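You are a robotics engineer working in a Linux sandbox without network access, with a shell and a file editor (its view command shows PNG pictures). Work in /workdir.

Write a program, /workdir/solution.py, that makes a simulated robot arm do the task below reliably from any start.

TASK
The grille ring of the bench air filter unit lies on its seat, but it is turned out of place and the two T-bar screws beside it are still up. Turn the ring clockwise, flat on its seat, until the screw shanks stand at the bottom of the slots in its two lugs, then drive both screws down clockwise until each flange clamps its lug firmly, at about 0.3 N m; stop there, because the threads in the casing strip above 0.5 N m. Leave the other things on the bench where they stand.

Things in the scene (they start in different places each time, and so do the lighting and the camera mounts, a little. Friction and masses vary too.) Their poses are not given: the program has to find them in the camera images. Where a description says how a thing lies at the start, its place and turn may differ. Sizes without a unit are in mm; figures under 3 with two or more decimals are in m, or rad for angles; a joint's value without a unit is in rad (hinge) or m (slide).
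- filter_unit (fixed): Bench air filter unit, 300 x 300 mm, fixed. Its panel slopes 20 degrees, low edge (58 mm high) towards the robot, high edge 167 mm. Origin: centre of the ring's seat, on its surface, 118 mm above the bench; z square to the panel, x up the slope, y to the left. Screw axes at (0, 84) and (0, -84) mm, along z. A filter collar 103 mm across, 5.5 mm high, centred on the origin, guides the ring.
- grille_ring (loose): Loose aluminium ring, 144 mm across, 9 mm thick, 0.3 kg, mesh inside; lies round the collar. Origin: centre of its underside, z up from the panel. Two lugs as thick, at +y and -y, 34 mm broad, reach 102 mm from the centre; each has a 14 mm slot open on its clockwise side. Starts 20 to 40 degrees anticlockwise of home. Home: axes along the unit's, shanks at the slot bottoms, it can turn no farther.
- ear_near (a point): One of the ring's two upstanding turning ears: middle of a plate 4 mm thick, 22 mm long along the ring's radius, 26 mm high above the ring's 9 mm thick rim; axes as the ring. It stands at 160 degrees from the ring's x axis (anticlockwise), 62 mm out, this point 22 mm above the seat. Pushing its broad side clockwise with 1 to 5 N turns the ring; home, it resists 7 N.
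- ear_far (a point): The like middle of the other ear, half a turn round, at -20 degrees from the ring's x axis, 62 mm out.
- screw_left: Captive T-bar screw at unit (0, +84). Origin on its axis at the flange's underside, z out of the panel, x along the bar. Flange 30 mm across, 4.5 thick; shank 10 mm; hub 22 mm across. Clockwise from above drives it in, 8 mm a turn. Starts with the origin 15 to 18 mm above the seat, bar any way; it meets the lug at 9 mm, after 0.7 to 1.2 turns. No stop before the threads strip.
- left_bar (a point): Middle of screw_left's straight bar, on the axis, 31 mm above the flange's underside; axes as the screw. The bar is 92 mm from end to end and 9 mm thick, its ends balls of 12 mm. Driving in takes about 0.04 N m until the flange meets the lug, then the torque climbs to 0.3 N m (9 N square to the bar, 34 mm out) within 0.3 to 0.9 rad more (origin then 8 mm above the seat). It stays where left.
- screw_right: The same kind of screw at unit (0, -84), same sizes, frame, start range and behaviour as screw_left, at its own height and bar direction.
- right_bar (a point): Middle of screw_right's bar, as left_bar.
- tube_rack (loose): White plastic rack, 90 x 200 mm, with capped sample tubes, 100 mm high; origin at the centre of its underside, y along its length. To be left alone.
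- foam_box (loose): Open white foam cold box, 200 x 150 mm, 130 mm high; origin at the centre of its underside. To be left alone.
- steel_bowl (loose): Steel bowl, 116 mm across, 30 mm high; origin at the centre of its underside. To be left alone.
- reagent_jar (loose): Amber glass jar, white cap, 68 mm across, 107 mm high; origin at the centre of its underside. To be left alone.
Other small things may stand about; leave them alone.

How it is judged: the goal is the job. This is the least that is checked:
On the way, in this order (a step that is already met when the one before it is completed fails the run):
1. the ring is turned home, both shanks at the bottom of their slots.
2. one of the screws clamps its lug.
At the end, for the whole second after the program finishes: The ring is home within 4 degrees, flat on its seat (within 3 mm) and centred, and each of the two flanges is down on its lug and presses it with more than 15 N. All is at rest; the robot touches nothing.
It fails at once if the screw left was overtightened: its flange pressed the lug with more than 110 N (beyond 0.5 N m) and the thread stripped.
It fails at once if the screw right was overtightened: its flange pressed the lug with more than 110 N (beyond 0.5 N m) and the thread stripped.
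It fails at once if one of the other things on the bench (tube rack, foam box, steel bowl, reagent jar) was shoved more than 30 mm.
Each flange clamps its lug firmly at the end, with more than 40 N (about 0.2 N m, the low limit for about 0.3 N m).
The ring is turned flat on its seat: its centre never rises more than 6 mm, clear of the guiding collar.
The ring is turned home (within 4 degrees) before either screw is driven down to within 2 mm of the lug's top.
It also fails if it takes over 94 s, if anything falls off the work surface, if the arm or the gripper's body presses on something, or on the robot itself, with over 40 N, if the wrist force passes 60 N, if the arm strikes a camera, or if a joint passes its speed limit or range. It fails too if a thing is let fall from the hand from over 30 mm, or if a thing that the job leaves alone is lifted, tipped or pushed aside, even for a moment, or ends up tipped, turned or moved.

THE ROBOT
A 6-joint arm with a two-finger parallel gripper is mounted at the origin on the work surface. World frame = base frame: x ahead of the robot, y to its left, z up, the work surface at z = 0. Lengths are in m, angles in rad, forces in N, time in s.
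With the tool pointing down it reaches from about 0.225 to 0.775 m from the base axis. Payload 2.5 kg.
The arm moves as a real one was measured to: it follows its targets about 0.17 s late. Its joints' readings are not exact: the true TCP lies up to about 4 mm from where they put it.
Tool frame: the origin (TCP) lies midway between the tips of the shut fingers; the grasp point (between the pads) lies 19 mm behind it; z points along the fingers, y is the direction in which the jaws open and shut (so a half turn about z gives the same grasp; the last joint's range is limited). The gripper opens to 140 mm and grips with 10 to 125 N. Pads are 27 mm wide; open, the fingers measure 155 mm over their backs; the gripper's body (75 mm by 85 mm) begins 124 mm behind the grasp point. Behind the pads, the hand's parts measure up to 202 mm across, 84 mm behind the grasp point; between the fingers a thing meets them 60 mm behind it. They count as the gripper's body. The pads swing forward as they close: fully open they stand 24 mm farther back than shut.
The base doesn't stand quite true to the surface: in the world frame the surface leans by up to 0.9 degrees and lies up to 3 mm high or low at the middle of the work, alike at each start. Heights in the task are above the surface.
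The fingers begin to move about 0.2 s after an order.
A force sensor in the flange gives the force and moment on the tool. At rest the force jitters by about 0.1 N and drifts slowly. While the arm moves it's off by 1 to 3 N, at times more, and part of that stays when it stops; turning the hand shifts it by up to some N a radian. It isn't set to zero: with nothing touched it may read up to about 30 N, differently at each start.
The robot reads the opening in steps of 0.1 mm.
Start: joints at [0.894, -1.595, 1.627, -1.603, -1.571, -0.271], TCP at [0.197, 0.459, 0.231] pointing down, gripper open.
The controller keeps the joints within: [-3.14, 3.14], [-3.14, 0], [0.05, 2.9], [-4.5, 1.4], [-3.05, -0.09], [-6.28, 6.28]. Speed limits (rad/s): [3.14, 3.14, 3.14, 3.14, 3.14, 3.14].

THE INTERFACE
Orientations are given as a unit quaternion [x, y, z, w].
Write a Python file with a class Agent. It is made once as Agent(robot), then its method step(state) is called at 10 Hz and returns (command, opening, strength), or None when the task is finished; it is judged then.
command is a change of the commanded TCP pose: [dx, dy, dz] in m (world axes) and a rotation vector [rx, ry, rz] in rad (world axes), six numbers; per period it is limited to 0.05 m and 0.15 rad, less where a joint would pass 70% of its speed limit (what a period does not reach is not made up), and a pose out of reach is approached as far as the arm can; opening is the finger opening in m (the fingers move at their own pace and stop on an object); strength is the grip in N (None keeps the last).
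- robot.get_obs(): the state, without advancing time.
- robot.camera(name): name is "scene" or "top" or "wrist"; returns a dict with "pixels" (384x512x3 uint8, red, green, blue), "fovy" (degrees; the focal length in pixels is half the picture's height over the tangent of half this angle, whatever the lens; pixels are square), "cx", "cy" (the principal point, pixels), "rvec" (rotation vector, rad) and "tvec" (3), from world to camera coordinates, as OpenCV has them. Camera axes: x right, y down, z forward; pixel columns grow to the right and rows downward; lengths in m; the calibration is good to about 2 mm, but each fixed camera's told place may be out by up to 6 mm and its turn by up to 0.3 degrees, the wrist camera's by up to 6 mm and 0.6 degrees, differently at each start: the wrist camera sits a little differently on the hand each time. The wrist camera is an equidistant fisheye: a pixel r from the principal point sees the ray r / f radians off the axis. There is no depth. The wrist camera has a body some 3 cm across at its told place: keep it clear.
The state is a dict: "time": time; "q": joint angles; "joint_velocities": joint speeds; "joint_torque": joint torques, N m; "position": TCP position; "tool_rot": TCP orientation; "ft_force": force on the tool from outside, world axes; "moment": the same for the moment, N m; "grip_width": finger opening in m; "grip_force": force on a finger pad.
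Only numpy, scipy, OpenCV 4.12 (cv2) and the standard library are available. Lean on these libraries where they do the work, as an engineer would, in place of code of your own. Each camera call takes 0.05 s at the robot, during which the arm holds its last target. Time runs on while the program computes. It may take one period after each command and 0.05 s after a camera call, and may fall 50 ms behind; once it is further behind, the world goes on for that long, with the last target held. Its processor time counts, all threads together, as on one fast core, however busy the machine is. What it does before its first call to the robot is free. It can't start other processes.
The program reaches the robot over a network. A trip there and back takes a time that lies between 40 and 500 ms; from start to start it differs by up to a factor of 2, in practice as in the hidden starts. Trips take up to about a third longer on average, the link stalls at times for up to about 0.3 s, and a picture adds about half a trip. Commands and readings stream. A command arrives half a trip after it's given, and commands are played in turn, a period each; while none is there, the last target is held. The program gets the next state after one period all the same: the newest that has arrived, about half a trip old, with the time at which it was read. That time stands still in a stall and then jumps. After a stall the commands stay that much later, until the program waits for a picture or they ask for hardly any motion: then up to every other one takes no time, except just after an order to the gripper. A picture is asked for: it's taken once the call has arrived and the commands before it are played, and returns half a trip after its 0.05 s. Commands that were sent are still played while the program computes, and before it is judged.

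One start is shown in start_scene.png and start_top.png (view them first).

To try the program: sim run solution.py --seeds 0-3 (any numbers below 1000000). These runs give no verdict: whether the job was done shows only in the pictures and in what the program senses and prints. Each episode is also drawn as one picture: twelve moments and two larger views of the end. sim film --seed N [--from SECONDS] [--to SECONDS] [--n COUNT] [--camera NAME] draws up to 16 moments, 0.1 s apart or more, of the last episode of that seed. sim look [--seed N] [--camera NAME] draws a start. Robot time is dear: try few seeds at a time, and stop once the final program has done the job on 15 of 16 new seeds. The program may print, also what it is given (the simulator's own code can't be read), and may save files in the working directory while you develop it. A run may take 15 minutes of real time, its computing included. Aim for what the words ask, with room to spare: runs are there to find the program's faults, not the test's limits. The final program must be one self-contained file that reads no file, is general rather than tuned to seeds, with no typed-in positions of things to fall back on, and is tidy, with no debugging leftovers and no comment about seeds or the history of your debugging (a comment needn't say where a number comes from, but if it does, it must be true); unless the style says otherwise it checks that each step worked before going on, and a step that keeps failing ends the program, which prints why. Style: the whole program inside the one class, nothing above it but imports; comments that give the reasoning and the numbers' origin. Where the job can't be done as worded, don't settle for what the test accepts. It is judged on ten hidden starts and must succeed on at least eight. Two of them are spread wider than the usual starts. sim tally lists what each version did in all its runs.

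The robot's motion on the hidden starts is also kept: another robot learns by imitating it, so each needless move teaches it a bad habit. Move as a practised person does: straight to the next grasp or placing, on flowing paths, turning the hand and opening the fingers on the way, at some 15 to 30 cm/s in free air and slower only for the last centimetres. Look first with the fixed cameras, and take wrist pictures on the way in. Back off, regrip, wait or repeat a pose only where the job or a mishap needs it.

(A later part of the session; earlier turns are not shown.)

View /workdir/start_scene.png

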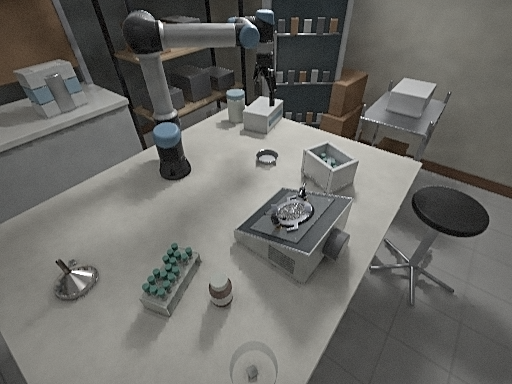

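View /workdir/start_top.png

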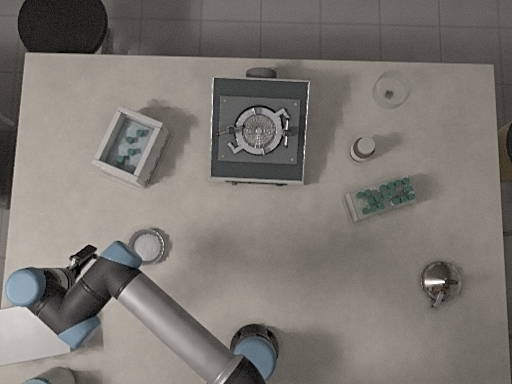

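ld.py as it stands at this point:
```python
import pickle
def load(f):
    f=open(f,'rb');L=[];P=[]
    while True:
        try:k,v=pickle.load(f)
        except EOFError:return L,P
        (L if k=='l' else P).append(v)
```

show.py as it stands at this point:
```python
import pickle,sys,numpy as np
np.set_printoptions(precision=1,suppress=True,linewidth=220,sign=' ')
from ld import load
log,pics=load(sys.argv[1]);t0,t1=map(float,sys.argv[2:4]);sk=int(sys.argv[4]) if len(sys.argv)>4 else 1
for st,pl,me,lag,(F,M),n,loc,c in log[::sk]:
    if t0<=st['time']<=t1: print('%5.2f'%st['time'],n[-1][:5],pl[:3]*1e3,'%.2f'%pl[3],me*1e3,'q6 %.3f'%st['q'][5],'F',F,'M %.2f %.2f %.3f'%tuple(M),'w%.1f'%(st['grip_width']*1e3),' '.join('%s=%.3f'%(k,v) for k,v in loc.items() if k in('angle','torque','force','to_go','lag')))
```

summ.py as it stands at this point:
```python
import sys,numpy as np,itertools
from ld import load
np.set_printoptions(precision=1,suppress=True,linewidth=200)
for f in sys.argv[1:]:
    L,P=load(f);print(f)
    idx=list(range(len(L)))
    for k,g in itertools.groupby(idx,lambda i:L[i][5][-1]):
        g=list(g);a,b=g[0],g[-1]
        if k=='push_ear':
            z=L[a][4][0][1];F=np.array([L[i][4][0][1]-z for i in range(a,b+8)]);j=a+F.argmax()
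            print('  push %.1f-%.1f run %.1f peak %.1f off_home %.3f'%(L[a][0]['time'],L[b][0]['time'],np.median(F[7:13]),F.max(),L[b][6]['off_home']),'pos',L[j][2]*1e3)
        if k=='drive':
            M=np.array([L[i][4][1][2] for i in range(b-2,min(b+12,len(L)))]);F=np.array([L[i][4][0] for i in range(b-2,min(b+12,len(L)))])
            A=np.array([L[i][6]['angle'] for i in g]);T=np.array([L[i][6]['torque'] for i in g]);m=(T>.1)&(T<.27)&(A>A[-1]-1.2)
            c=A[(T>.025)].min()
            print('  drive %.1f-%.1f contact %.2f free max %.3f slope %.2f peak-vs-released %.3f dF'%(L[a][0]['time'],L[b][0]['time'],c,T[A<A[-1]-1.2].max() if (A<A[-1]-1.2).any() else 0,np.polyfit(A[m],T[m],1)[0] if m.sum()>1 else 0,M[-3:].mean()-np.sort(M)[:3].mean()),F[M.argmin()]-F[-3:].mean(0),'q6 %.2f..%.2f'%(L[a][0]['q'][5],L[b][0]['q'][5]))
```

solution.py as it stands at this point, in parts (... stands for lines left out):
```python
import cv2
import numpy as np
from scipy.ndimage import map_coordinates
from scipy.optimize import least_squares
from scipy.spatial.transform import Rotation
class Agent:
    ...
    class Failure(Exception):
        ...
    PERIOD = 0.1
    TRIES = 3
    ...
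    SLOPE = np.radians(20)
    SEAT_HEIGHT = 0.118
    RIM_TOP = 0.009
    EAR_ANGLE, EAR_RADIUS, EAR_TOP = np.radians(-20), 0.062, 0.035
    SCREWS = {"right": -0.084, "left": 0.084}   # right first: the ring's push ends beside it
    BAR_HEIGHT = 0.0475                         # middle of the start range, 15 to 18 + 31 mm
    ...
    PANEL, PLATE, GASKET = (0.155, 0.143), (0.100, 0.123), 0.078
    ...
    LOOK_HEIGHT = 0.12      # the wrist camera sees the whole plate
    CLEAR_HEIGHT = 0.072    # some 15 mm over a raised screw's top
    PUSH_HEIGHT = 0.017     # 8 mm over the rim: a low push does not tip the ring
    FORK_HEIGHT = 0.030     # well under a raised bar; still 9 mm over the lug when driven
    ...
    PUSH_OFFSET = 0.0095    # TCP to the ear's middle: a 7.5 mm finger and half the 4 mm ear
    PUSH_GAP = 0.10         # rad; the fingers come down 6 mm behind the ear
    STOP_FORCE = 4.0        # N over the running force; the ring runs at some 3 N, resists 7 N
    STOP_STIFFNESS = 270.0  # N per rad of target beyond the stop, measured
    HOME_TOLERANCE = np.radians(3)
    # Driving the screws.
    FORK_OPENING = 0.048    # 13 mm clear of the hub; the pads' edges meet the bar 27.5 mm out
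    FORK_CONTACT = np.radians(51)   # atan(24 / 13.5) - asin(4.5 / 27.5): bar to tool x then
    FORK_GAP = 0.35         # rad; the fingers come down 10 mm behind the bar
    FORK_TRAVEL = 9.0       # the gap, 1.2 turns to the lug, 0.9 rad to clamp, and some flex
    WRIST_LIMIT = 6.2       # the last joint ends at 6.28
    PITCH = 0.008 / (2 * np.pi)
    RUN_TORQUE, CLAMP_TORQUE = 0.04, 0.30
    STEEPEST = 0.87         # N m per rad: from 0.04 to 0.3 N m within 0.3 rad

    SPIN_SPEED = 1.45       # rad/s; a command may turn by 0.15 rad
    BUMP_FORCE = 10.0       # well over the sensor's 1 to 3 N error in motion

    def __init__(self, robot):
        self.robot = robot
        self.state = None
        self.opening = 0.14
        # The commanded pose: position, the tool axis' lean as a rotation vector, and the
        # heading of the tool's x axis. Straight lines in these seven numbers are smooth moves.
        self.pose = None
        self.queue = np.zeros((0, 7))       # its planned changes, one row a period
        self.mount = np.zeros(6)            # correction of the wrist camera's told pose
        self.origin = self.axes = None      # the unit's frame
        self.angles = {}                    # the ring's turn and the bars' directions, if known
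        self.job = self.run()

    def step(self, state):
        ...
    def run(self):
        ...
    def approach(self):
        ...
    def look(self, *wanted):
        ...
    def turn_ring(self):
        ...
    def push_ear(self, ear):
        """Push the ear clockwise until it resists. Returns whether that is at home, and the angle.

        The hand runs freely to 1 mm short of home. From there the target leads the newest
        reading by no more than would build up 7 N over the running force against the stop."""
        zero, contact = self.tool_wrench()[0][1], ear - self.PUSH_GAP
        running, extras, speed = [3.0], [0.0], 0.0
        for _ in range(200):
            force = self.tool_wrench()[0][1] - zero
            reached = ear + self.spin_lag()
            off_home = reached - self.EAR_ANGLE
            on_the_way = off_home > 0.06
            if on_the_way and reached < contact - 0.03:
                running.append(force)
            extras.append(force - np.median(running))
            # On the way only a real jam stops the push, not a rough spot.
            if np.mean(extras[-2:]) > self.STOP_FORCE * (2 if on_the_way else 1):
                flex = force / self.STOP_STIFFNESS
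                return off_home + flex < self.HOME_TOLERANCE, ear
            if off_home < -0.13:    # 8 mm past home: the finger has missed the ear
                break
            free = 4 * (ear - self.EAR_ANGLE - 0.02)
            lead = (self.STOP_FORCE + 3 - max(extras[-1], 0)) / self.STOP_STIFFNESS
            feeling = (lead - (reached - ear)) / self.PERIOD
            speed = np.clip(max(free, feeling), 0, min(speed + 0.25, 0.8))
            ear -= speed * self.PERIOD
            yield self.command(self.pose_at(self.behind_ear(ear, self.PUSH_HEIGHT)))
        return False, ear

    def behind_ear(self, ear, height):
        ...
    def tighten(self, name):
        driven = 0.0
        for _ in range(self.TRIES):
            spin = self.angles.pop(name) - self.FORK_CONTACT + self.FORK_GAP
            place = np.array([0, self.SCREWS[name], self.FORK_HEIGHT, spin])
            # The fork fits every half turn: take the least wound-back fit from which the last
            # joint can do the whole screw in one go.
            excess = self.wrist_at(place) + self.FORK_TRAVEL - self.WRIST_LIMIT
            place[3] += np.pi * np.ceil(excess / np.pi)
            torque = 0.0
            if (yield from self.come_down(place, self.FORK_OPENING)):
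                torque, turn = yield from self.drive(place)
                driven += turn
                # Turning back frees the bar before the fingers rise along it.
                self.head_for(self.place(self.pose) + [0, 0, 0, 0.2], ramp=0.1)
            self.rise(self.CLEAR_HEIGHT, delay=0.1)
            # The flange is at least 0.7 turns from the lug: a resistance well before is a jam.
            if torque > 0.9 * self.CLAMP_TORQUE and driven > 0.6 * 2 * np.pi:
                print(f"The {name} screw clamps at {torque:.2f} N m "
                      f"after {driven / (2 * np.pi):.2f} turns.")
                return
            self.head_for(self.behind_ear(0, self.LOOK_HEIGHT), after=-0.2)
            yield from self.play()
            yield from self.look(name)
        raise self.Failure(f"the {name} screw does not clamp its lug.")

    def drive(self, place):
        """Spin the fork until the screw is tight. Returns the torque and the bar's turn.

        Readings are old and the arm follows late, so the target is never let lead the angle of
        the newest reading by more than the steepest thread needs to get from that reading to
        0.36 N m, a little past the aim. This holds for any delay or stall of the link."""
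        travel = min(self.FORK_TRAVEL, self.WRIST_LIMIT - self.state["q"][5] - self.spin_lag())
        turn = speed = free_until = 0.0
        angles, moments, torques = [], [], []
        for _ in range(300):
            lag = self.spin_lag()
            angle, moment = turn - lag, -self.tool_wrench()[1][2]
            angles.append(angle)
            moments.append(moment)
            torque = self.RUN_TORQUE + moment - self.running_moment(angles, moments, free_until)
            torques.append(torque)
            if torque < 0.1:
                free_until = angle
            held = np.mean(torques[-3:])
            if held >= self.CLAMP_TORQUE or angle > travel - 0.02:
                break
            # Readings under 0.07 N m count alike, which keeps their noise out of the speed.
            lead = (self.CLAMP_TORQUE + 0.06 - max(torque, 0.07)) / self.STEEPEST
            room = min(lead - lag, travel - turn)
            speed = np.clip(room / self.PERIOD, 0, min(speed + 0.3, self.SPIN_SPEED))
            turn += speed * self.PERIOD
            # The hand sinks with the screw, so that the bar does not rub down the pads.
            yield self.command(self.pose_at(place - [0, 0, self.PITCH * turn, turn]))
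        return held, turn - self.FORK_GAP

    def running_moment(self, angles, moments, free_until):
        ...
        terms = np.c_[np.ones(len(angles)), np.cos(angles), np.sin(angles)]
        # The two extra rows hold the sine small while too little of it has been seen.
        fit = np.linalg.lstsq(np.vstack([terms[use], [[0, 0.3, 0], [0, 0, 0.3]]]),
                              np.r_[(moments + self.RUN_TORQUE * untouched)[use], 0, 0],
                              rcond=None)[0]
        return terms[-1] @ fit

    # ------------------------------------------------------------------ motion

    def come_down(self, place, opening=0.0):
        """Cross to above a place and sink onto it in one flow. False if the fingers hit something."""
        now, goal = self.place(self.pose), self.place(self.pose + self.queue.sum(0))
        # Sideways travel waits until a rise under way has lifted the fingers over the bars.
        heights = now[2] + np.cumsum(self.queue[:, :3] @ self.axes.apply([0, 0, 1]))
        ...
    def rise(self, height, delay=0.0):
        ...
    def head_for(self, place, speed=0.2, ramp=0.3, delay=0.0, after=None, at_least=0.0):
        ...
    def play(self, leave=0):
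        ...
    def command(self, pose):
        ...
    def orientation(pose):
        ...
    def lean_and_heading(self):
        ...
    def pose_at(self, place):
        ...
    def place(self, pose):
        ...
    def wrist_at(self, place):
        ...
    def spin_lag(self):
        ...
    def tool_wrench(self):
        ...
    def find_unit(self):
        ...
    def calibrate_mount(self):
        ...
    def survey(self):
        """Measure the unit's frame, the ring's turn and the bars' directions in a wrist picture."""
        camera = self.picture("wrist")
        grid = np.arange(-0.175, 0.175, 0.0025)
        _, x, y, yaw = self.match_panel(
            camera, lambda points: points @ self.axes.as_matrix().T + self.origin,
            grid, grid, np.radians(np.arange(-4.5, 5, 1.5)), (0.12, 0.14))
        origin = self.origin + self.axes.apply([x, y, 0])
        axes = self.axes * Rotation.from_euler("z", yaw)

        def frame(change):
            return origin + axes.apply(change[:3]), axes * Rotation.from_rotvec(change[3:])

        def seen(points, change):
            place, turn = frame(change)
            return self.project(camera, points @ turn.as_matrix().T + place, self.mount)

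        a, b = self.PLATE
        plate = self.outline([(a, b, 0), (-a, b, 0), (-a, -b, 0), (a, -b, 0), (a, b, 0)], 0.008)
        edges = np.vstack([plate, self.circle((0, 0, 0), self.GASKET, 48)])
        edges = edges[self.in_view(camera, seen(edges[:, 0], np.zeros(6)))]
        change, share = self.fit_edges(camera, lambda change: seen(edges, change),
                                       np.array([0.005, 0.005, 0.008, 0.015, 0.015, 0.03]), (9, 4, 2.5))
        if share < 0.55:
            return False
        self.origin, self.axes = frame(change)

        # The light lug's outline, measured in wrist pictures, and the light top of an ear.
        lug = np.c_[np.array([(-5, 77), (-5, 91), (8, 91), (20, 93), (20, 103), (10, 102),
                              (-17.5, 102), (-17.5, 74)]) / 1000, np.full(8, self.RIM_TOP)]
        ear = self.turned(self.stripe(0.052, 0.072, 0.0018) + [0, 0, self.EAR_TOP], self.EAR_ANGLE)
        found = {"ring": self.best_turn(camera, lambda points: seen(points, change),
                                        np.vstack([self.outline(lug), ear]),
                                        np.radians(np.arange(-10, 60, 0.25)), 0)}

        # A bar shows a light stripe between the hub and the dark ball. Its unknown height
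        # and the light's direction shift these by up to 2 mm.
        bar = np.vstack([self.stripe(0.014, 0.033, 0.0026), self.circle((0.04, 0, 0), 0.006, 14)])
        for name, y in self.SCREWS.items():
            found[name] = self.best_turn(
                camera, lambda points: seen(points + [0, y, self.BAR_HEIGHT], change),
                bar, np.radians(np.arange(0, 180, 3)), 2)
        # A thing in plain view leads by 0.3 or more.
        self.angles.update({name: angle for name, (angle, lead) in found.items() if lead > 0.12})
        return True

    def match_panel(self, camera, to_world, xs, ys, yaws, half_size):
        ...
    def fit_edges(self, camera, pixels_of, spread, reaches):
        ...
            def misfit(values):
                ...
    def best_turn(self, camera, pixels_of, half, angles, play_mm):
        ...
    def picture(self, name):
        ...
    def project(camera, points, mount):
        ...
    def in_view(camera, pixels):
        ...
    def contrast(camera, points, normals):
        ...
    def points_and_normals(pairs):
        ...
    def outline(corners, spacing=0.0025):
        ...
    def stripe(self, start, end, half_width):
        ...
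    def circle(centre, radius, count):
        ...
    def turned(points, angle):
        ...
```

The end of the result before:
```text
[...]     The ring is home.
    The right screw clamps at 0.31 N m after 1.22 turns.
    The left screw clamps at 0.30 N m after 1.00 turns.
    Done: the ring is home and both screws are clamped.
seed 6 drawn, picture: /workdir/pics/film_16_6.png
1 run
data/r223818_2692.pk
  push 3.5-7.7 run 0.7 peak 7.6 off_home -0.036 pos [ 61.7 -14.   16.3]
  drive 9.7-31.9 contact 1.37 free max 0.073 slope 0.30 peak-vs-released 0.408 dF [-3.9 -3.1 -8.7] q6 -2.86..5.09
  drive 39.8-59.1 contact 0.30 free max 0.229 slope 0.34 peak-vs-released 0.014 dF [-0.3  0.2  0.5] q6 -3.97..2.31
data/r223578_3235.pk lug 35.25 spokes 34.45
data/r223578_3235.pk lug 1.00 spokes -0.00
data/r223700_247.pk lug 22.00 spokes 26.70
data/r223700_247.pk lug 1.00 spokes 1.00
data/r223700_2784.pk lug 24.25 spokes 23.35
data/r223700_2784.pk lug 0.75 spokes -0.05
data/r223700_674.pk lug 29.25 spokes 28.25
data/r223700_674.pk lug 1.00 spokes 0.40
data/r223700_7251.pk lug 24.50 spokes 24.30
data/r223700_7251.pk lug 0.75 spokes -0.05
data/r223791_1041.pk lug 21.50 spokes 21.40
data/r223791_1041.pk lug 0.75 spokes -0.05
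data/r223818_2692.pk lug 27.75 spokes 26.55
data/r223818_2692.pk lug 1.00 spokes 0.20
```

```bash
cd /workdir; cat > plot.py <<'E'
import glob,sys,numpy as np,cv2
from ld import load
from scipy.spatial.transform import Rotation as R
ims=[]
for f in sys.argv[1:]:
    L,P=load(f);im=np.full((400,520,3),255,np.uint8)
    for v in np.arange(-.6,.61,.1): cv2.line(im,(0,int(200-v*300)),(520,int(200-v*300)),(225,225,225))
    for q in range(-6,7): cv2.line(im,(260+q*40,0),(260+q*40,400),(225,225,225))
    for i,l in enumerate(L):
        col=(0,0,255) if l[5][-1]=='drive' else (0,160,0) if l[5][1]=='approach' else (0,200,200) if l[5][-1]=='push_ear' else (255,0,0)
        cv2.circle(im,(int(260+l[0]['q'][5]*40),int(200-l[4][1][2]*300)),1,col,-1)
    cv2.putText(im,f[5:],(5,15),0,.5,(0,0,0));ims.append(im)
while len(ims)%3: ims.append(ims[0]*0)
cv2.imwrite('m.png',np.vstack([np.hstack(ims[i:i+3]) for i in range(0,len(ims),3)]))
E
python3 plot.py data/r*; python3 show.py data/r223791_1041.pk 0 21 3 | cut -c1-190
```

View /workdir/m.png

```text
 0.00 play [-404.4  478.5  267.8] 1.29 [-408.2  482.3  269.1] q6 -0.271 F [-5.6  3.5  1.4] M -0.27 -0.32 -0.266 w140.0 
 0.57 play [-369.5  444.3  256.6] 1.45 [-403.9  478.   267.6] q6 -0.303 F [-5.   2.8  2.4] M -0.19 -0.23 -0.253 w134.1 
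 0.87 play [-311.3  387.2  238. ] 1.72 [-371.1  446.6  257.2] q6 -0.538 F [-5.1  2.4  3.2] M -0.03 -0.28 -0.234 w59.3 
 1.17 play [-253.1  330.2  219.4] 1.99 [-315.2  392.3  239.3] q6 -0.952 F [-6.7 -0.4  0.8] M 0.04 -0.36 -0.218 w0.0 
 1.47 play [-195.   273.2  200.7] 2.25 [-257.1  335.4  220.7] q6 -1.398 F [-6.7 -2.6  1.8] M 0.35 -0.30 -0.144 w0.0 
 1.77 play [-136.8  216.1  182.1] 2.52 [-199.   278.5  202.1] q6 -1.848 F [-7.2 -5.4  0.6] M 0.47 -0.18 -0.110 w0.0 
 2.07 play [-78.6 159.1 163.5] 2.79 [-141.   221.5  183.4] q6 -2.288 F [-5.7 -5.8  0.9] M 0.55 0.05 -0.006 w0.0 
 2.37 play [-20.5 102.  144.8] 3.06 [-82.9 164.5 164.9] q6 -2.709 F [-1.9 -9.1  1.4] M 0.64 0.31 0.123 w0.0 
 2.67 play [  33.8   48.8  127.5] 3.31 [-24.7 107.4 146.3] q6 -3.104 F [-1.6 -8.9  1.1] M 0.55 0.53 0.210 w0.0 
 3.19 play [  59.1   18.5  118.8] 3.32 [  43.5   34.   122.8] q6 -3.543 F [  2.6 -11.    1.7] M 0.48 0.81 0.328 w0.0 
 3.49 come_ [ 60.3  17.2  91.5] 3.27 [  56.9   20.8  118.5] q6 -3.529 F [  3.2 -10.4   2.2] M 0.45 0.81 0.308 w0.0 
 3.79 come_ [ 60.3  17.2  48.6] 3.27 [ 60.4  17.3  94. ] q6 -3.486 F [  1.  -11.1   2. ] M 0.52 0.76 0.302 w0.0 
 4.09 come_ [ 60.3  17.2  23. ] 3.27 [ 60.5  17.2  52.6] q6 -3.478 F [  1.7 -10.2   1.7] M 0.49 0.77 0.290 w0.0 
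 4.39 push_ [ 60.7  15.7  17. ] 3.24 [ 60.3  17.2  24.8] q6 -3.475 F [  1.3 -10.    0.9] M 0.51 0.77 0.318 w0.0 force=0.000
 4.69 push_ [ 62.7   3.   17. ] 3.04 [ 60.7  15.5  17.4] q6 -3.448 F [ 0.9 -9.2  1.7] M 0.47 0.76 0.289 w0.0 force=0.840
 4.99 push_ [62.2 -7.8 17. ] 2.86 [ 62.6   4.4  17.1] q6 -3.282 F [ 0.5 -7.7  0.9] M -0.01 0.55 0.208 w-0.0 force=2.384
 5.29 push_ [ 61.9 -10.3  17. ] 2.82 [62.6 -6.6 17.2] q6 -3.127 F [-0.9 -7.   0.3] M -0.00 0.60 0.166 w-0.0 force=3.029
 5.59 push_ [ 61.6 -11.7  17. ] 2.80 [62.2 -9.8 17.3] q6 -3.079 F [-2.3 -7.1  0.1] M 0.02 0.58 0.143 w-0.0 force=2.958
 5.89 push_ [ 61.3 -13.1  17. ] 2.78 [ 62.  -11.2  17.3] q6 -3.059 F [-2.3 -6.9 -0.6] M 0.00 0.56 0.125 w-0.0 force=3.168
 6.19 push_ [ 61.  -14.5  17. ] 2.76 [ 61.7 -12.6  17.3] q6 -3.038 F [-2.3 -6.8 -0.7] M 0.00 0.55 0.118 w-0.0 force=3.209
 6.49 push_ [ 60.9 -15.   17. ] 2.75 [ 61.6 -13.7  17.3] q6 -3.018 F [-3.6 -3.2  0.7] M -0.92 0.13 0.075 w-0.0 force=6.806
 6.79 play [ 62.1 -10.6  30.2] 2.81 [ 62.  -13.1  16.8] q6 -3.022 F [-4.  -7.8  1.5] M 0.27 0.04 0.107 w-0.0 
 7.31 play [ 49.6 -25.4  66.9] 2.94 [ 61.9 -10.6  30.1] q6 -3.068 F [-1.3 -9.8  3.1] M 0.70 0.59 0.200 w-0.0 
 7.61 play [ 12.4 -69.4  71.5] 3.29 [ 50.2 -25.2  63.3] q6 -3.234 F [-2.  -9.6  1.9] M 0.55 0.56 0.205 w-0.0 
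 7.91 come_ [  0.  -84.   58.7] 3.33 [ 16.4 -65.2  71.3] q6 -3.640 F [  0.7 -11.    2.1] M 0.53 0.81 0.286 w47.9 
 8.21 come_ [  0. -84.  36.] 3.33 [  1.1 -83.2  59.6] q6 -3.759 F [  2.6 -10.2   1.1] M 0.42 0.85 0.319 w48.0 
 8.51 drive [  0. -84.  30.] 3.30 [ -0.  -84.   37.5] q6 -3.758 F [ 2.3 -9.8  1.8] M 0.42 0.78 0.303 w48.0 lag=-0.000 angle=0.000 torque=0.000
 8.81 drive [  0.  -84.   29.6] 3.03 [ -0.  -84.   30.3] q6 -3.722 F [ 2.  -9.7  1.3] M 0.47 0.81 0.339 w48.0 lag=0.145 angle=0.035 torque=-0.025
 9.11 drive [ -0.  -84.   29.3] 2.75 [  0.  -84.   29.7] q6 -3.477 F [ 0.1 -8.7  1. ] M 0.55 0.67 0.216 w48.0 lag=0.227 angle=0.279 torque=0.093
 9.41 drive [  0.  -84.   29.1] 2.61 [ -0.2 -83.9  29.2] q6 -3.196 F [-0.2 -9.1  1.5] M 0.70 1.10 0.095 w48.0 lag=0.129 angle=0.559 torque=0.212
 9.71 drive [ -0. -84.  29.] 2.51 [ -0.2 -83.9  29. ] q6 -3.035 F [-2.  -7.6  0.9] M 0.77 0.97 0.036 w48.0 lag=0.075 angle=0.721 torque=0.271
10.01 drive [ -0.  -84.   28.9] 2.45 [ -0.2 -83.9  28.8] q6 -2.937 F [-2.6 -8.   1.5] M 0.81 0.88 0.007 w48.0 lag=0.053 angle=0.819 torque=0.299
10.31 play [  0.  -84.   43.2] 2.65 [ -0.1 -83.9  28.8] q6 -2.899 F [-4.3 -7.3  1.8] M 0.75 0.38 0.014 w48.0 
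10.61 play [  8.9 -70.6  78.9] 2.72 [ -0.1 -84.   42.7] q6 -3.057 F [-2.7 -8.4  3.2] M 0.75 0.43 0.099 w48.0 
10.91 play [ 35.4 -30.6  99.4] 2.93 [  8.9 -71.2  75.7] q6 -3.119 F [ -1.7 -10.6   1.6] M 0.87 0.49 0.161 w48.0 
11.21 play [  59.     5.   117.7] 3.12 [ 33.6 -33.9  97.6] q6 -3.236 F [ -1.6 -10.2   2.8] M 0.68 0.58 0.194 w48.0 
11.72 play [ 51.6  -6.1 120.4] 3.03 [  61.5    8.8  120.1] q6 -3.372 F [  1.2 -10.    1.8] M 0.53 0.75 0.283 w48.0 
12.03 come_ [ 20.7 -52.8 106.3] 2.81 [ 52.   -5.8 120.4] q6 -3.299 F [-0.9 -8.8  1.1] M 0.48 0.62 0.215 w48.0 
12.32 come_ [ -0.  -84.   61.6] 2.81 [ 23.6 -49.5 106.7] q6 -3.196 F [-1.3 -8.7  0.2] M 0.70 0.52 0.160 w48.0 
12.62 come_ [ -0.  -84.   32.5] 2.81 [  2.5 -80.9  65.4] q6 -3.234 F [ -2.3 -10.2   1.4] M 0.82 0.53 0.155 w48.0 
12.93 drive [ -0.  -84.   29.9] 2.72 [ -0.  -83.9  35. ] q6 -3.233 F [-2.6 -8.9  2. ] M 0.68 0.53 0.143 w48.0 lag=0.030 angle=0.000 torque=0.011
13.22 drive [  0.  -84.   29.5] 2.39 [ -0. -84.  30.] q6 -3.142 F [-2.4 -8.8  1.9] M 0.76 0.45 0.117 w48.0 lag=0.211 angle=0.089 torque=0.031
13.53 drive [  0.  -84.   29.1] 2.13 [ -0.1 -83.9  29.5] q6 -2.845 F [-3.2 -7.1  1.1] M 0.60 0.75 -0.011 w48.0 lag=0.226 angle=0.386 torque=0.104
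13.82 drive [ -0.  -84.   28.9] 1.94 [ -0.1 -83.8  29.1] q6 -2.578 F [-3.9 -5.1  1.4] M 0.74 0.59 -0.105 w48.0 lag=0.149 angle=0.653 torque=0.168
14.12 drive [ -0.  -84.   28.7] 1.80 [ -0.1 -83.8  28.9] q6 -2.380 F [-4.4 -4.7  0.4] M 0.85 0.39 -0.142 w48.0 lag=0.099 angle=0.851 torque=0.186
14.43 drive [  0.  -84.   28.5] 1.67 [ -0.1 -83.8  28.7] q6 -2.231 F [-5.9 -2.4  1. ] M 0.85 0.15 -0.205 w48.0 lag=0.111 angle=1.000 torque=0.237
14.72 drive [ -0.  -84.   28.4] 1.55 [ -0.1 -83.9  28.5] q6 -2.097 F [-6.  -1.9  0.5] M 0.87 -0.06 -0.230 w48.0 lag=0.103 angle=1.134 torque=0.252
15.03 drive [  0.  -84.   28.3] 1.46 [ -0.1 -83.9  28.4] q6 -1.982 F [-6.  -1.1  0.7] M 0.84 -0.21 -0.253 w48.0 lag=0.081 angle=1.248 torque=0.269
15.32 drive [ -0.  -84.   28.2] 1.37 [ -0.1 -83.9  28.2] q6 -1.891 F [-6.2 -0.7  1.9] M 0.80 -0.30 -0.258 w48.0 lag=0.052 angle=1.340 torque=0.269
15.62 drive [  0.  -84.   28.1] 1.30 [ -0.1 -83.9  28.1] q6 -1.805 F [-6.7 -0.1  1.5] M 0.77 -0.42 -0.264 w48.0 lag=0.038 angle=1.425 torque=0.273
15.93 drive [ -0. -84.  28.] 1.22 [ -0.1 -84.   28. ] q6 -1.736 F [-6.5  0.1  1. ] M 0.78 -0.54 -0.269 w48.0 lag=0.058 angle=1.495 torque=0.276
16.23 play [  0.  -84.   27.9] 1.29 [ -0.2 -84.   27.9] q6 -1.656 F [-6.8  1.7  2.3] M 0.66 -0.61 -0.294 w48.0 
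16.52 play [ -0.  -84.   57.3] 1.39 [ -0.1 -84.   28.9] q6 -1.708 F [-6.5  2.   1.9] M 0.43 -0.55 -0.270 w48.0 
16.82 play [  9.5 -69.6  79.4] 1.66 [  0.4 -83.5  53.9] q6 -1.825 F [-7.7  0.   1.6] M 0.57 -0.54 -0.229 w48.0 
17.12 play [ 23.8 -48.   90.5] 2.07 [  8.9 -70.9  77.8] q6 -2.042 F [-8.7 -0.3  1.5] M 0.66 -0.39 -0.219 w48.0 
17.43 play [ 38.2 -26.5 101.5] 2.47 [ 22.8 -49.8  89.5] q6 -2.391 F [-6.6 -5.   1.3] M 0.84 -0.07 -0.074 w48.0 
17.73 play [ 52.5  -4.9 112.6] 2.87 [ 37.1 -28.2 100.6] q6 -2.748 F [-5.2 -7.8  2.4] M 0.82 0.23 0.017 w48.0 
18.02 play [  62.     9.5  120. ] 3.14 [ 51.4  -6.7 111.7] q6 -3.106 F [-2.3 -8.3  1.2] M 0.70 0.59 0.191 w48.0 
18.55 play [ 46.5 -14.2 119.9] 3.42 [  61.4    8.1  119.9] q6 -3.385 F [ 0.4 -9.4  2.6] M 0.51 0.73 0.293 w48.0 
18.85 play [ 23.3 -49.1 119.9] 3.85 [ 47.9 -12.3 119.9] q6 -3.680 F [ 2.1 -9.1  2.2] M 0.32 0.80 0.315 w48.0 
19.15 come_ [  2.6 -80.1 115.2] 4.27 [ 25.2 -46.5 119.9] q6 -4.170 F [ 6.3 -7.8  2.1] M 0.03 0.91 0.398 w48.0 
19.45 come_ [  0. -84.  78.] 4.65 [  5.  -77.  114.8] q6 -4.665 F [ 8.7 -6.2 -0.1] M -0.23 0.92 0.441 w48.0 
19.75 come_ [ -0. -84.  40.] 4.70 [  0.5 -83.9  80.6] q6 -5.041 F [10.1 -3.8  1.5] M -0.49 0.70 0.414 w48.0 
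20.05 come_ [ -0. -84.  30.] 4.70 [ -0.1 -84.   43.7] q6 -5.115 F [10.2 -1.7  1.7] M -0.56 0.66 0.392 w48.0 
20.35 drive [ -0.  -84.   29.8] 4.52 [ -0.1 -84.   31.2] q6 -5.108 F [10.6 -2.4  1.9] M -0.58 0.68 0.392 w48.0 lag=0.083 angle=0.007 torque=0.001
20.65 drive [  0.  -84.   29.4] 4.19 [ -0.  -84.   29.8] q6 -4.943 F [10.6 -4.3  2.1] M -0.45 0.76 0.426 w48.0 lag=0.250 angle=0.172 torque=-0.009
20.95 drive [ -0. -84.  29.] 3.88 [ -0.1 -84.1  29.3] q6 -4.629 F [10.  -6.5  1. ] M -0.44 1.35 0.413 w48.0 lag=0.234 angle=0.486 torque=0.017
```

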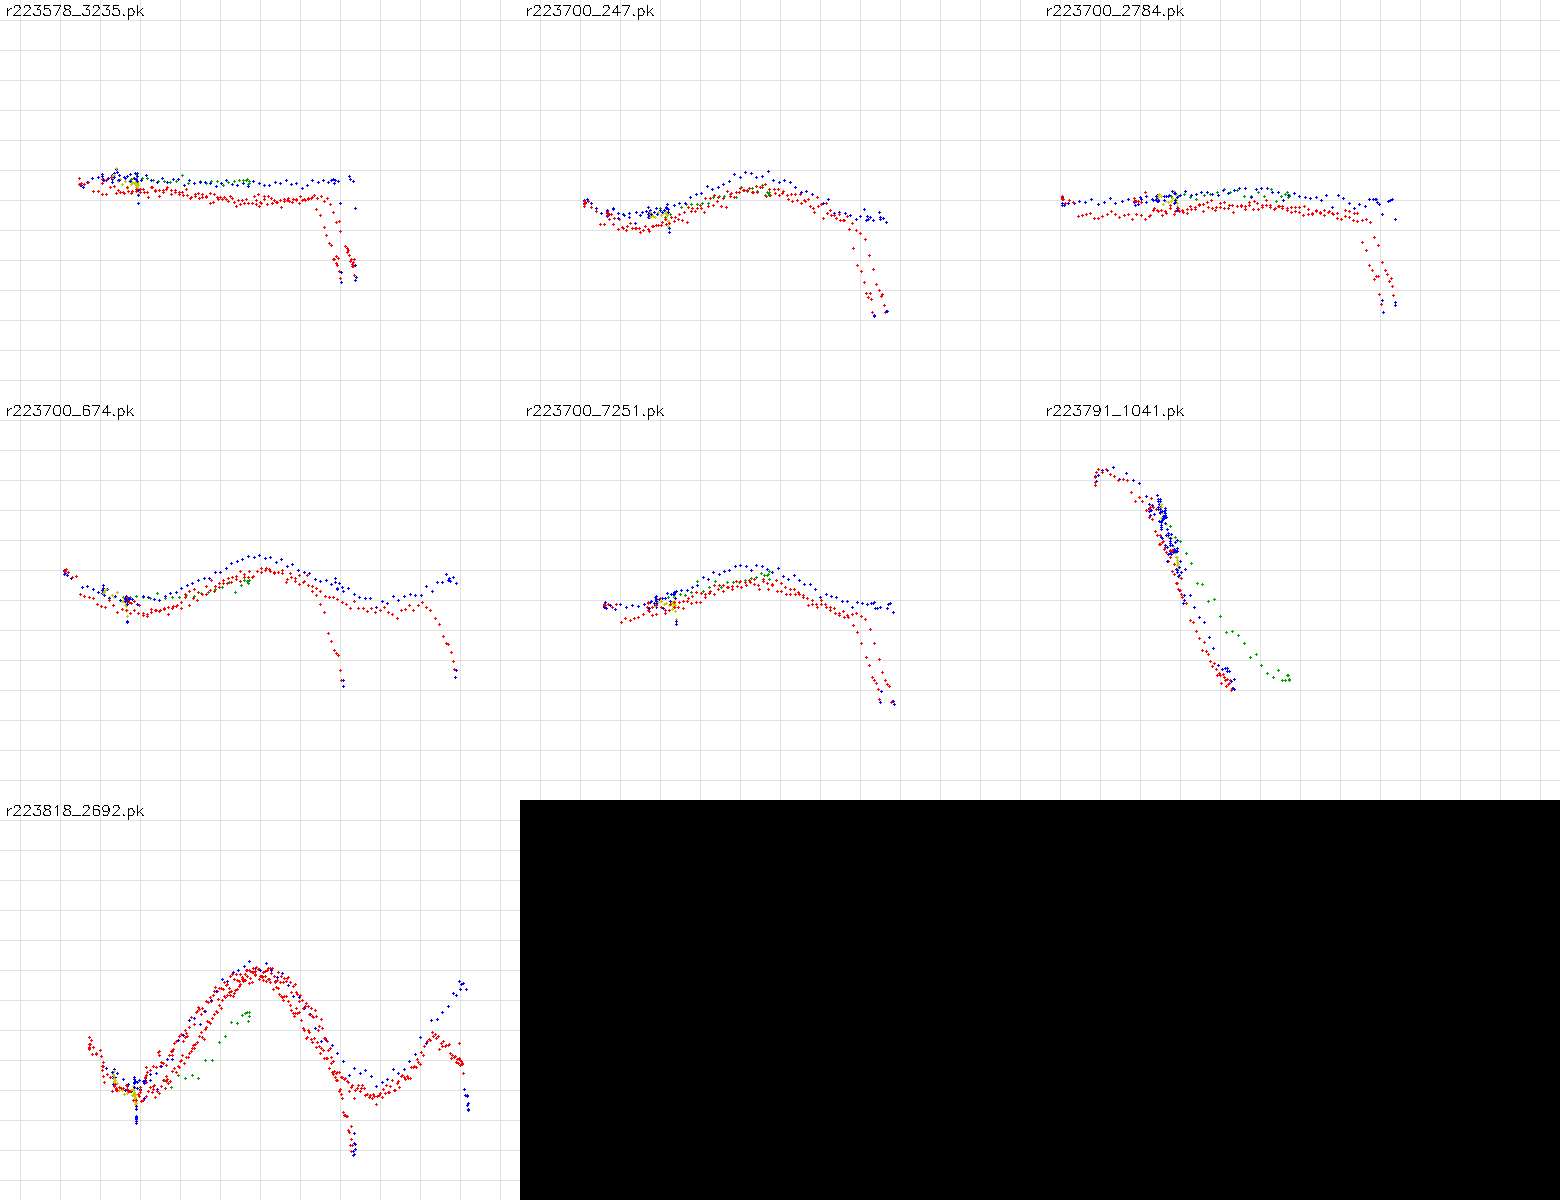

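```bash
cd /workdir; cat > plot2.py <<'E'
import glob,sys,numpy as np,cv2,itertools
from ld import load
from scipy.spatial.transform import Rotation as R
np.set_printoptions(precision=3,suppress=True,linewidth=200)
ims=[]
for f in sys.argv[1:]:
    L,P=load(f);im=np.full((300,780,3),255,np.uint8)
    sp=np.array([l[1][3] for l in L]);lag=np.array([l[3] for l in L]);C=np.array([l[7] for l in L])
    sp=sp+lag;mz=np.array([l[4][1][2] for l in L]);t=np.array([l[0]['time'] for l in L])
    kind=np.array([l[5][-1] for l in L]);ang=np.array([l[6].get('angle',0) if l[5][-1]=='drive' else 0 for l in L])
    run=np.zeros(len(L),bool);G=[]
    for k,g in itertools.groupby(range(len(L)),lambda i:kind[i]):
        g=np.array(list(g))
        if k=='drive':
            m=g[(ang[g]>.55)&(ang[g]<(ang[g].max()-1.1 if ang[g].max()>4 else 9))];run[m]=True;G.append(m)
    z=np.array([l[2][2] for l in L]);air=(z>.04)&np.array([l[5][1]!='approach' for l in L])&(kind!='drive')
    X=np.c_[1+0*sp,np.cos(sp),np.sin(sp),run];u=run|air
    c=np.linalg.lstsq(X[u],mz[u],rcond=None)[0];r=mz-X@c
    print(f,c,'rms run %.3f air %.3f'%(r[run].std(),r[air].std()))
    for m in G:
        a=m[ang[m]<4.3];b=m[ang[m]>5.0]
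        if len(b)>3:
            cc=np.linalg.lstsq(X[a,:3],mz[a],rcond=None)[0];e=mz[b]-X[b,:3]@cc;print('   own fit extrap',np.array([x.mean() for x in np.array_split(e,3)]))
    for v in np.arange(-.1,.11,.02): cv2.line(im,(0,int(150-v*1400)),(780,int(150-v*1400)),(225,225,225) if abs(v)>.001 else (0,0,0))
    for i in np.where(u)[0]: cv2.circle(im,(int(i*780/len(L)),int(150-r[i]*1400)),1,(0,0,255) if run[i] else (255,0,0),-1)
    cv2.putText(im,f[5:],(5,15),0,.5,(0,0,0));ims.append(im)
while len(ims)%2: ims.append(ims[0]*0)
cv2.imwrite('m.png',np.vstack([np.hstack(ims[i:i+2]) for i in range(0,len(ims),2)]))
E
python3 plot2.py data/r*
```

View /workdir/m.png

```text
data/r223578_3235.pk [ 0.06  -0.016  0.005 -0.048] rms run 0.009 air 0.010
   own fit extrap [-0.009 -0.008 -0.007]
data/r223700_247.pk [ 0.012  0.056  0.036 -0.045] rms run 0.010 air 0.010
   own fit extrap [0.004 0.009 0.017]
   own fit extrap [0.001 0.003 0.002]
data/r223700_2784.pk [ 0.011  0.005  0.018 -0.047] rms run 0.009 air 0.010
   own fit extrap [-0.004 -0.009  0.001]
   own fit extrap [-0.014  0.007 -0.015]
data/r223700_674.pk [ 0.067  0.052 -0.044 -0.043] rms run 0.009 air 0.009
   own fit extrap [0.003 0.008 0.001]
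   own fit extrap [ 0.01  -0.001  0.004]
data/r223700_7251.pk [ 0.042  0.038  0.052 -0.048] rms run 0.009 air 0.009
   own fit extrap [-0.006  0.008 -0.002]
data/r223791_1041.pk [ 0.092 -0.174 -0.298 -0.045] rms run 0.011 air 0.017
data/r223818_2692.pk [-0.077  0.198 -0.046 -0.039] rms run 0.013 air 0.017
   own fit extrap [ 0.    -0.004 -0.005]
   own fit extrap [ 0.001 -0.011 -0.012]
```

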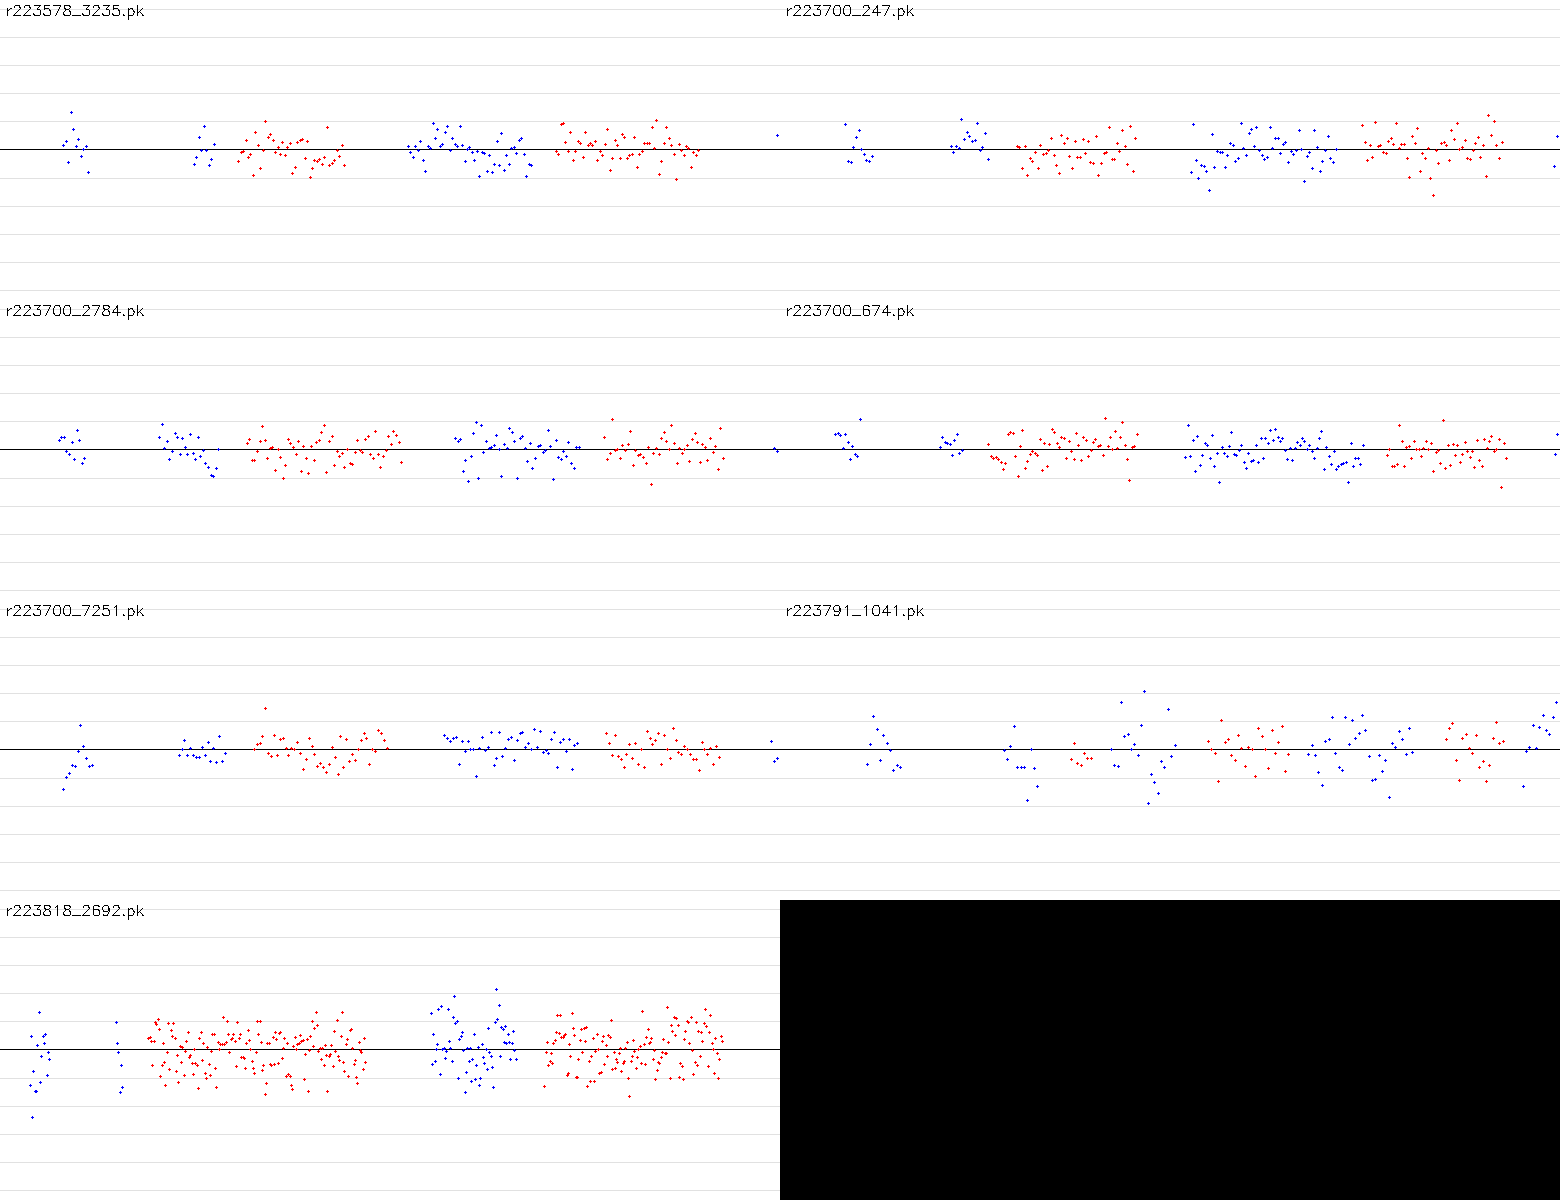

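```bash
cd /workdir; python3 - <<'E'
s=open('solution.py').read()
def rep(a,b):
    global s
    assert s.count(a)==1,a
    s=s.replace(a,b)
def between(a,b,new):
    global s
    i=s.index(a);j=s.index(b);s=s[:i]+new+s[j:]
between("    def drive(self","    # ------------------------------------------------------------------ motion",'''    def drive(self, place, driven):
        """Spin the fork until the screw is tight. Returns the torque and the bar's turn.

        Readings are old and the arm follows late, so the target never leads the angle of the
        newest reading by more than the steepest thread needs to get from that reading's torque
        to 0.36 N m, a little past the aim. This holds for any delay or stall of the link."""
        travel = min(self.FORK_TRAVEL, self.WRIST_LIMIT - self.state["q"][5] - self.spin_lag())
        turn = speed = 0.0
        pending, torques = [], []
        for _ in range(350):
            lag = self.spin_lag()
            angle, moment = turn - lag, -self.tool_wrench()[1][2]
            spin = place[3] - angle
            # While the flange cannot have reached the lug, the torque is known and a reading
            # shows the sensor's zero. It is held back for 0.25 rad, so that a jam stands out.
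            if angle < self.FORK_GAP:
                pending.append((spin, moment))
            elif driven + angle - self.FORK_GAP < self.FREE_TURN:
                pending.append((spin, moment - self.RUN_TORQUE))
            while pending and (pending[0][0] > spin + 0.25 or angle < 0.05):
                self.zeros.append(pending.pop(0))
            torques.append(moment - self.moment_zero(spin))
            torque = np.mean(torques[-3:])      # single readings scatter by 0.01 N m
            if torque >= self.CLAMP_TORQUE or angle > travel - 0.02:
                break
            # Readings under 0.07 N m count alike, which keeps their noise out of the speed.
            lead = (self.CLAMP_TORQUE + 0.06 - max(torques[-1], 0.07)) / self.STEEPEST
            room = min(lead - lag, travel - turn)
            speed = np.clip(room / self.PERIOD, 0, min(speed + 0.3, self.SPIN_SPEED))
            turn += speed * self.PERIOD
            # The hand sinks with the screw, so that the bar does not rub down the pads.
            yield self.command(self.pose_at(place - [0, 0, self.PITCH * turn, turn]))
        return torque, turn - self.FORK_GAP

    def moment_zero(self, spin):
        """The sensor's zero for the screw's torque at this spin.

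        Measured in free air, it swings like a sine of the spin, at some starts by more than the
        whole clamping torque; one fitted sine holds for a whole run to about 0.02 N m."""
        spins, moments = np.transpose(self.zeros)
        terms = np.c_[np.ones(len(spins)), np.cos(spins), np.sin(spins)]
        # Two faint extra rows keep the sine small until enough of it has been seen.
        fit = np.linalg.lstsq(np.vstack([terms, [[0, 0.04, 0], [0, 0, 0.04]]]),
                              np.r_[moments, 0, 0], rcond=None)[0]
        return fit @ [1, np.cos(spin), np.sin(spin)]

''')
rep("self.drive(place)","self.drive(place, driven)")
rep("driven > 0.6 * 2 * np.pi","driven > self.FREE_TURN")
rep("            # The flange is at least 0.7 turns from the lug: a resistance well before is a jam.\n","            # A resistance before the flange can have reached the lug is a jam, not a clamp.\n")
rep("    RUN_TORQUE, CLAMP","    FREE_TURN = 3.9         # rad; safely less than the 0.7 turns before a flange meets its lug\n    RUN_TORQUE, CLAMP")
rep("        self.job = self.run()","        self.zeros = []                     # (spin, the moment read there at no torque)\n        self.job = self.run()")
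rep("extras.append(force - np.median(running))","# Only the latest running force will do: the sensor's zero shifts as the hand turns.\n            extras.append(force - np.median(running[-5:]))")
rep('''        # A thing in plain view leads by 0.3 or more.
        self.angles.update({name: angle for name, (angle, lead) in found.items() if lead > 0.12})
''','''        for name, (angle, lead) in found.items():
            if lead > 0.2:      # a thing in plain view was seen to lead by 0.3 or more
                self.angles.setdefault(name, angle)
''')
rep('''[(-5, 77), (-5, 91), (8, 91), (20, 93), (20, 103), (10, 102),
                              (-17.5, 102), (-17.5, 74)]''','''[(-6, 77), (-6, 91), (7, 91), (19, 93), (19, 103), (9, 102),
                              (-18.5, 102), (-18.5, 74)]''')
open('solution.py','w').write(s)
s=open('extra1.txt').read().replace("drive(s, place)","drive(s, place, d)").replace("drive(place)","drive(place, d)").replace("s.drive(p)","s.drive(p, 9)");open('extra1.txt','w').write(s)
s=open('wrap.txt').read().replace("if isinstance(v,(float,np.floating))}","if isinstance(v,(float,np.floating))}|({'torque':loc['torques'][-1]} if 'torques' in loc else {})");open('wrap.txt','w').write(s)
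E
cat solution.py wrap.txt extra1.txt > dev.py; sim run dev.py --seeds 5-6; python3 summ.py $(ls -t data/r*|head -2); for f in $(ls -t data/r*|head -2); do python3 show.py $f 0 100 | tail -32 | grep drive| cut -c1-200; done; python3 plot2.py $(ls -t data/r*|head -2)
```

```text
seed 5: ran (35.09 s, 0.16 s of it while the program computed)
  peaks (forces smoothed over 0.04 s; joint_speed as a share of its limit): {'wrist_N': 13.5, 'joint_speed': 0.48}
  printed:
    coarse [620. -70. 118.] mount share 1.00
    /workdir/data/r223951_1041.pk mount [ 2.1 -3.6 -0.2  0.7 -1.5 10.4]
    survey t=2.9 True [620.4 -65.2 119.3] [ -5.7 -19.9   0. ] 21.0(0.59) 42.0(0.53) 174.0(0.44) share 0.89
    survey t=6.7 True [619.8 -66.  119.7] [ -5.5 -19.9  -0.3] 0.2(0.16) 42.0(0.32) 174.0(0.16) share 0.91
    The ring is home.
    The right screw clamps at 0.32 N m after 0.88 turns.
    The left screw clamps at 0.33 N m after 1.24 turns.
    recheck (np.float64(0.4022502614367908), np.float64(0.15550339704213612))
    Done: the ring is home and both screws are clamped.
seed 6: ran (39.55 s, 0.17 s of it while the program computed)
  peaks (forces smoothed over 0.04 s; joint_speed as a share of its limit): {'wrist_N': 12.3, 'joint_speed': 0.55}
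  printed:
    coarse [515. -45. 118.] mount share 0.93
    /workdir/data/r223951_2692.pk mount [ 1.9  1.5 -5.1 -4.5 -1.4 -0.7]
    survey t=2.6 True [510.6 -39.8 119.6] [ -3.3 -19.5  -0. ] 26.5(0.63) 162.0(0.52) 87.0(0.59) share 0.88
    survey t=6.5 True [510.5 -40.2 120.2] [ -3.2 -19.8  -0.5] 0.5(0.19) 162.0(0.50) 87.0(0.65) share 0.90
    The ring is home.
    The right screw clamps at 0.33 N m after 1.21 turns.
    The left screw clamps at 0.32 N m after 1.01 turns.
    recheck (np.float64(0.3166814548397025), np.float64(0.1100480555393365))
    Done: the ring is home and both screws are clamped.
seed 5 drawn, picture: /workdir/pics/film_18_5.png
seed 6 drawn, picture: /workdir/pics/film_18_6.png
2 run
data/r223951_2692.pk
  push 4.0-6.2 run 0.3 peak 6.1 off_home -0.033 pos [ 61.7 -14.1  17.3]
  drive 8.2-16.5 contact 0.09 free max 0.071 slope 0.29 peak-vs-released 0.310 dF [-3.4 -3.4 -6.6] q6 -2.84..5.07
  drive 24.4-34.6 contact 0.42 free max 0.077 slope 0.31 peak-vs-released 0.393 dF [10.9  2.3 -7.8] q6 -4.26..2.35
  drive 36.7-37.3 contact 0.00 free max 0.000 slope 0.00 peak-vs-released 0.551 dF [ 5.6  2.8 -8.4] q6 1.76..1.99
data/r223951_1041.pk
  push 4.3-6.4 run 3.5 peak 9.0 off_home -0.032 pos [ 61.6 -14.1  17.3]
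  drive 8.4-14.9 contact 0.17 free max 0.135 slope 0.30 peak-vs-released 0.375 dF [ 1.   2.3 -7.6] q6 -3.76..2.08
  drive 21.7-30.2 contact 0.49 free max 0.073 slope 0.37 peak-vs-released 0.336 dF [ 2.8  2.6 -4.9] q6 -5.74..2.35
  drive 32.3-32.9 contact 0.17 free max 0.000 slope 0.00 peak-vs-released 0.602 dF [  6.9   3.6 -10.1] q6 1.93..2.21
36.73 drive [  0. -84.  22.] -2.35 [  0.1 -83.9  37.9] q6 1.762 F [ 2.   6.1 -2.1] M -0.72 0.40 -0.144 w48.0 lag=-0.000 angle=0.000 torque=-0.029
36.83 drive [ -0.  -84.   21.9] -2.41 [ -0.1 -84.   29.8] q6 1.765 F [ 2.6  5.6 -2. ] M -0.73 0.43 -0.177 w48.0 lag=0.030 angle=0.000 torque=0.003
36.93 drive [  0.  -84.   21.8] -2.50 [ -0.1 -84.   25. ] q6 1.769 F [ 2.5  6.7 -2.6] M -0.75 0.43 -0.204 w48.0 lag=0.088 angle=0.002 torque=0.029
37.03 drive [ -0.  -84.   21.6] -2.62 [ -0.1 -84.   23. ] q6 1.786 F [ 2.3  5.6 -2.9] M -0.71 0.46 -0.185 w48.0 lag=0.162 angle=0.018 torque=0.008
37.13 drive [ -0.  -84.   21.5] -2.71 [ -0.  -84.   22.2] q6 1.827 F [ 3.1  5.6 -3.1] M -0.70 0.47 -0.201 w48.0 lag=0.242 angle=0.058 torque=0.016
37.23 drive [  0.  -84.   21.4] -2.78 [ -0.  -84.   21.9] q6 1.895 F [ 3.4  5.5 -2.6] M -0.67 0.52 -0.218 w48.0 lag=0.265 angle=0.127 torque=0.021
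37.33 drive [  0.  -84.   21.4] -2.78 [ -0.2 -84.   21.7] q6 1.991 F [ 6.4  7.3 -6.4] M -1.25 1.38 -0.646 w48.1 lag=0.238 angle=0.222 torque=0.434
32.33 drive [ -0. -84.  22.] -2.38 [ -0.1 -83.9  33.3] q6 1.925 F [ 6.4 -8.2  1.9] M -0.01 0.94 0.453 w48.0 lag=-0.000 angle=0.000 torque=-0.019
32.42 drive [ -0.  -84.   21.9] -2.44 [ -0.1 -84.   27. ] q6 1.927 F [ 7.4 -7.7  1.8] M 0.01 0.92 0.440 w48.0 lag=0.030 angle=0.000 torque=-0.006
32.52 drive [ -0.  -84.   21.8] -2.53 [ -0.1 -84.   23.7] q6 1.935 F [ 7.2 -8.   1.4] M 0.00 0.91 0.420 w48.0 lag=0.083 angle=0.007 torque=0.013
32.62 drive [  0.  -84.   21.6] -2.65 [ -0.1 -84.   22.5] q6 1.963 F [ 7.  -8.3  1.6] M 0.01 0.91 0.416 w48.0 lag=0.145 angle=0.035 torque=0.014
32.73 drive [ -0.  -84.   21.5] -2.77 [ -0. -84.  22.] q6 2.017 F [ 6.6 -8.5  2.7] M 0.03 0.94 0.429 w48.0 lag=0.211 angle=0.089 torque=-0.006
32.83 drive [  0.  -84.   21.4] -2.85 [ -0.  -84.   21.8] q6 2.101 F [ 7.4 -8.9  1.8] M -0.12 1.40 0.348 w48.0 lag=0.250 angle=0.172 torque=0.065
32.92 drive [  0.  -84.   21.4] -2.85 [ -0.5 -84.1  21.6] q6 2.207 F [11.1 -5.8 -3.8] M -1.03 2.87 -0.136 w48.1 lag=0.227 angle=0.278 torque=0.531
data/r223951_2692.pk [-0.076  0.197 -0.047 -0.039] rms run 0.013 air 0.017
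   own fit extrap [-0.    -0.005 -0.002]
   own fit extrap [0.009 0.01  0.004]
data/r223951_1041.pk [ 0.092 -0.173 -0.312 -0.037] rms run 0.016 air 0.018
   own fit extrap [0.018 0.007 0.013]
```

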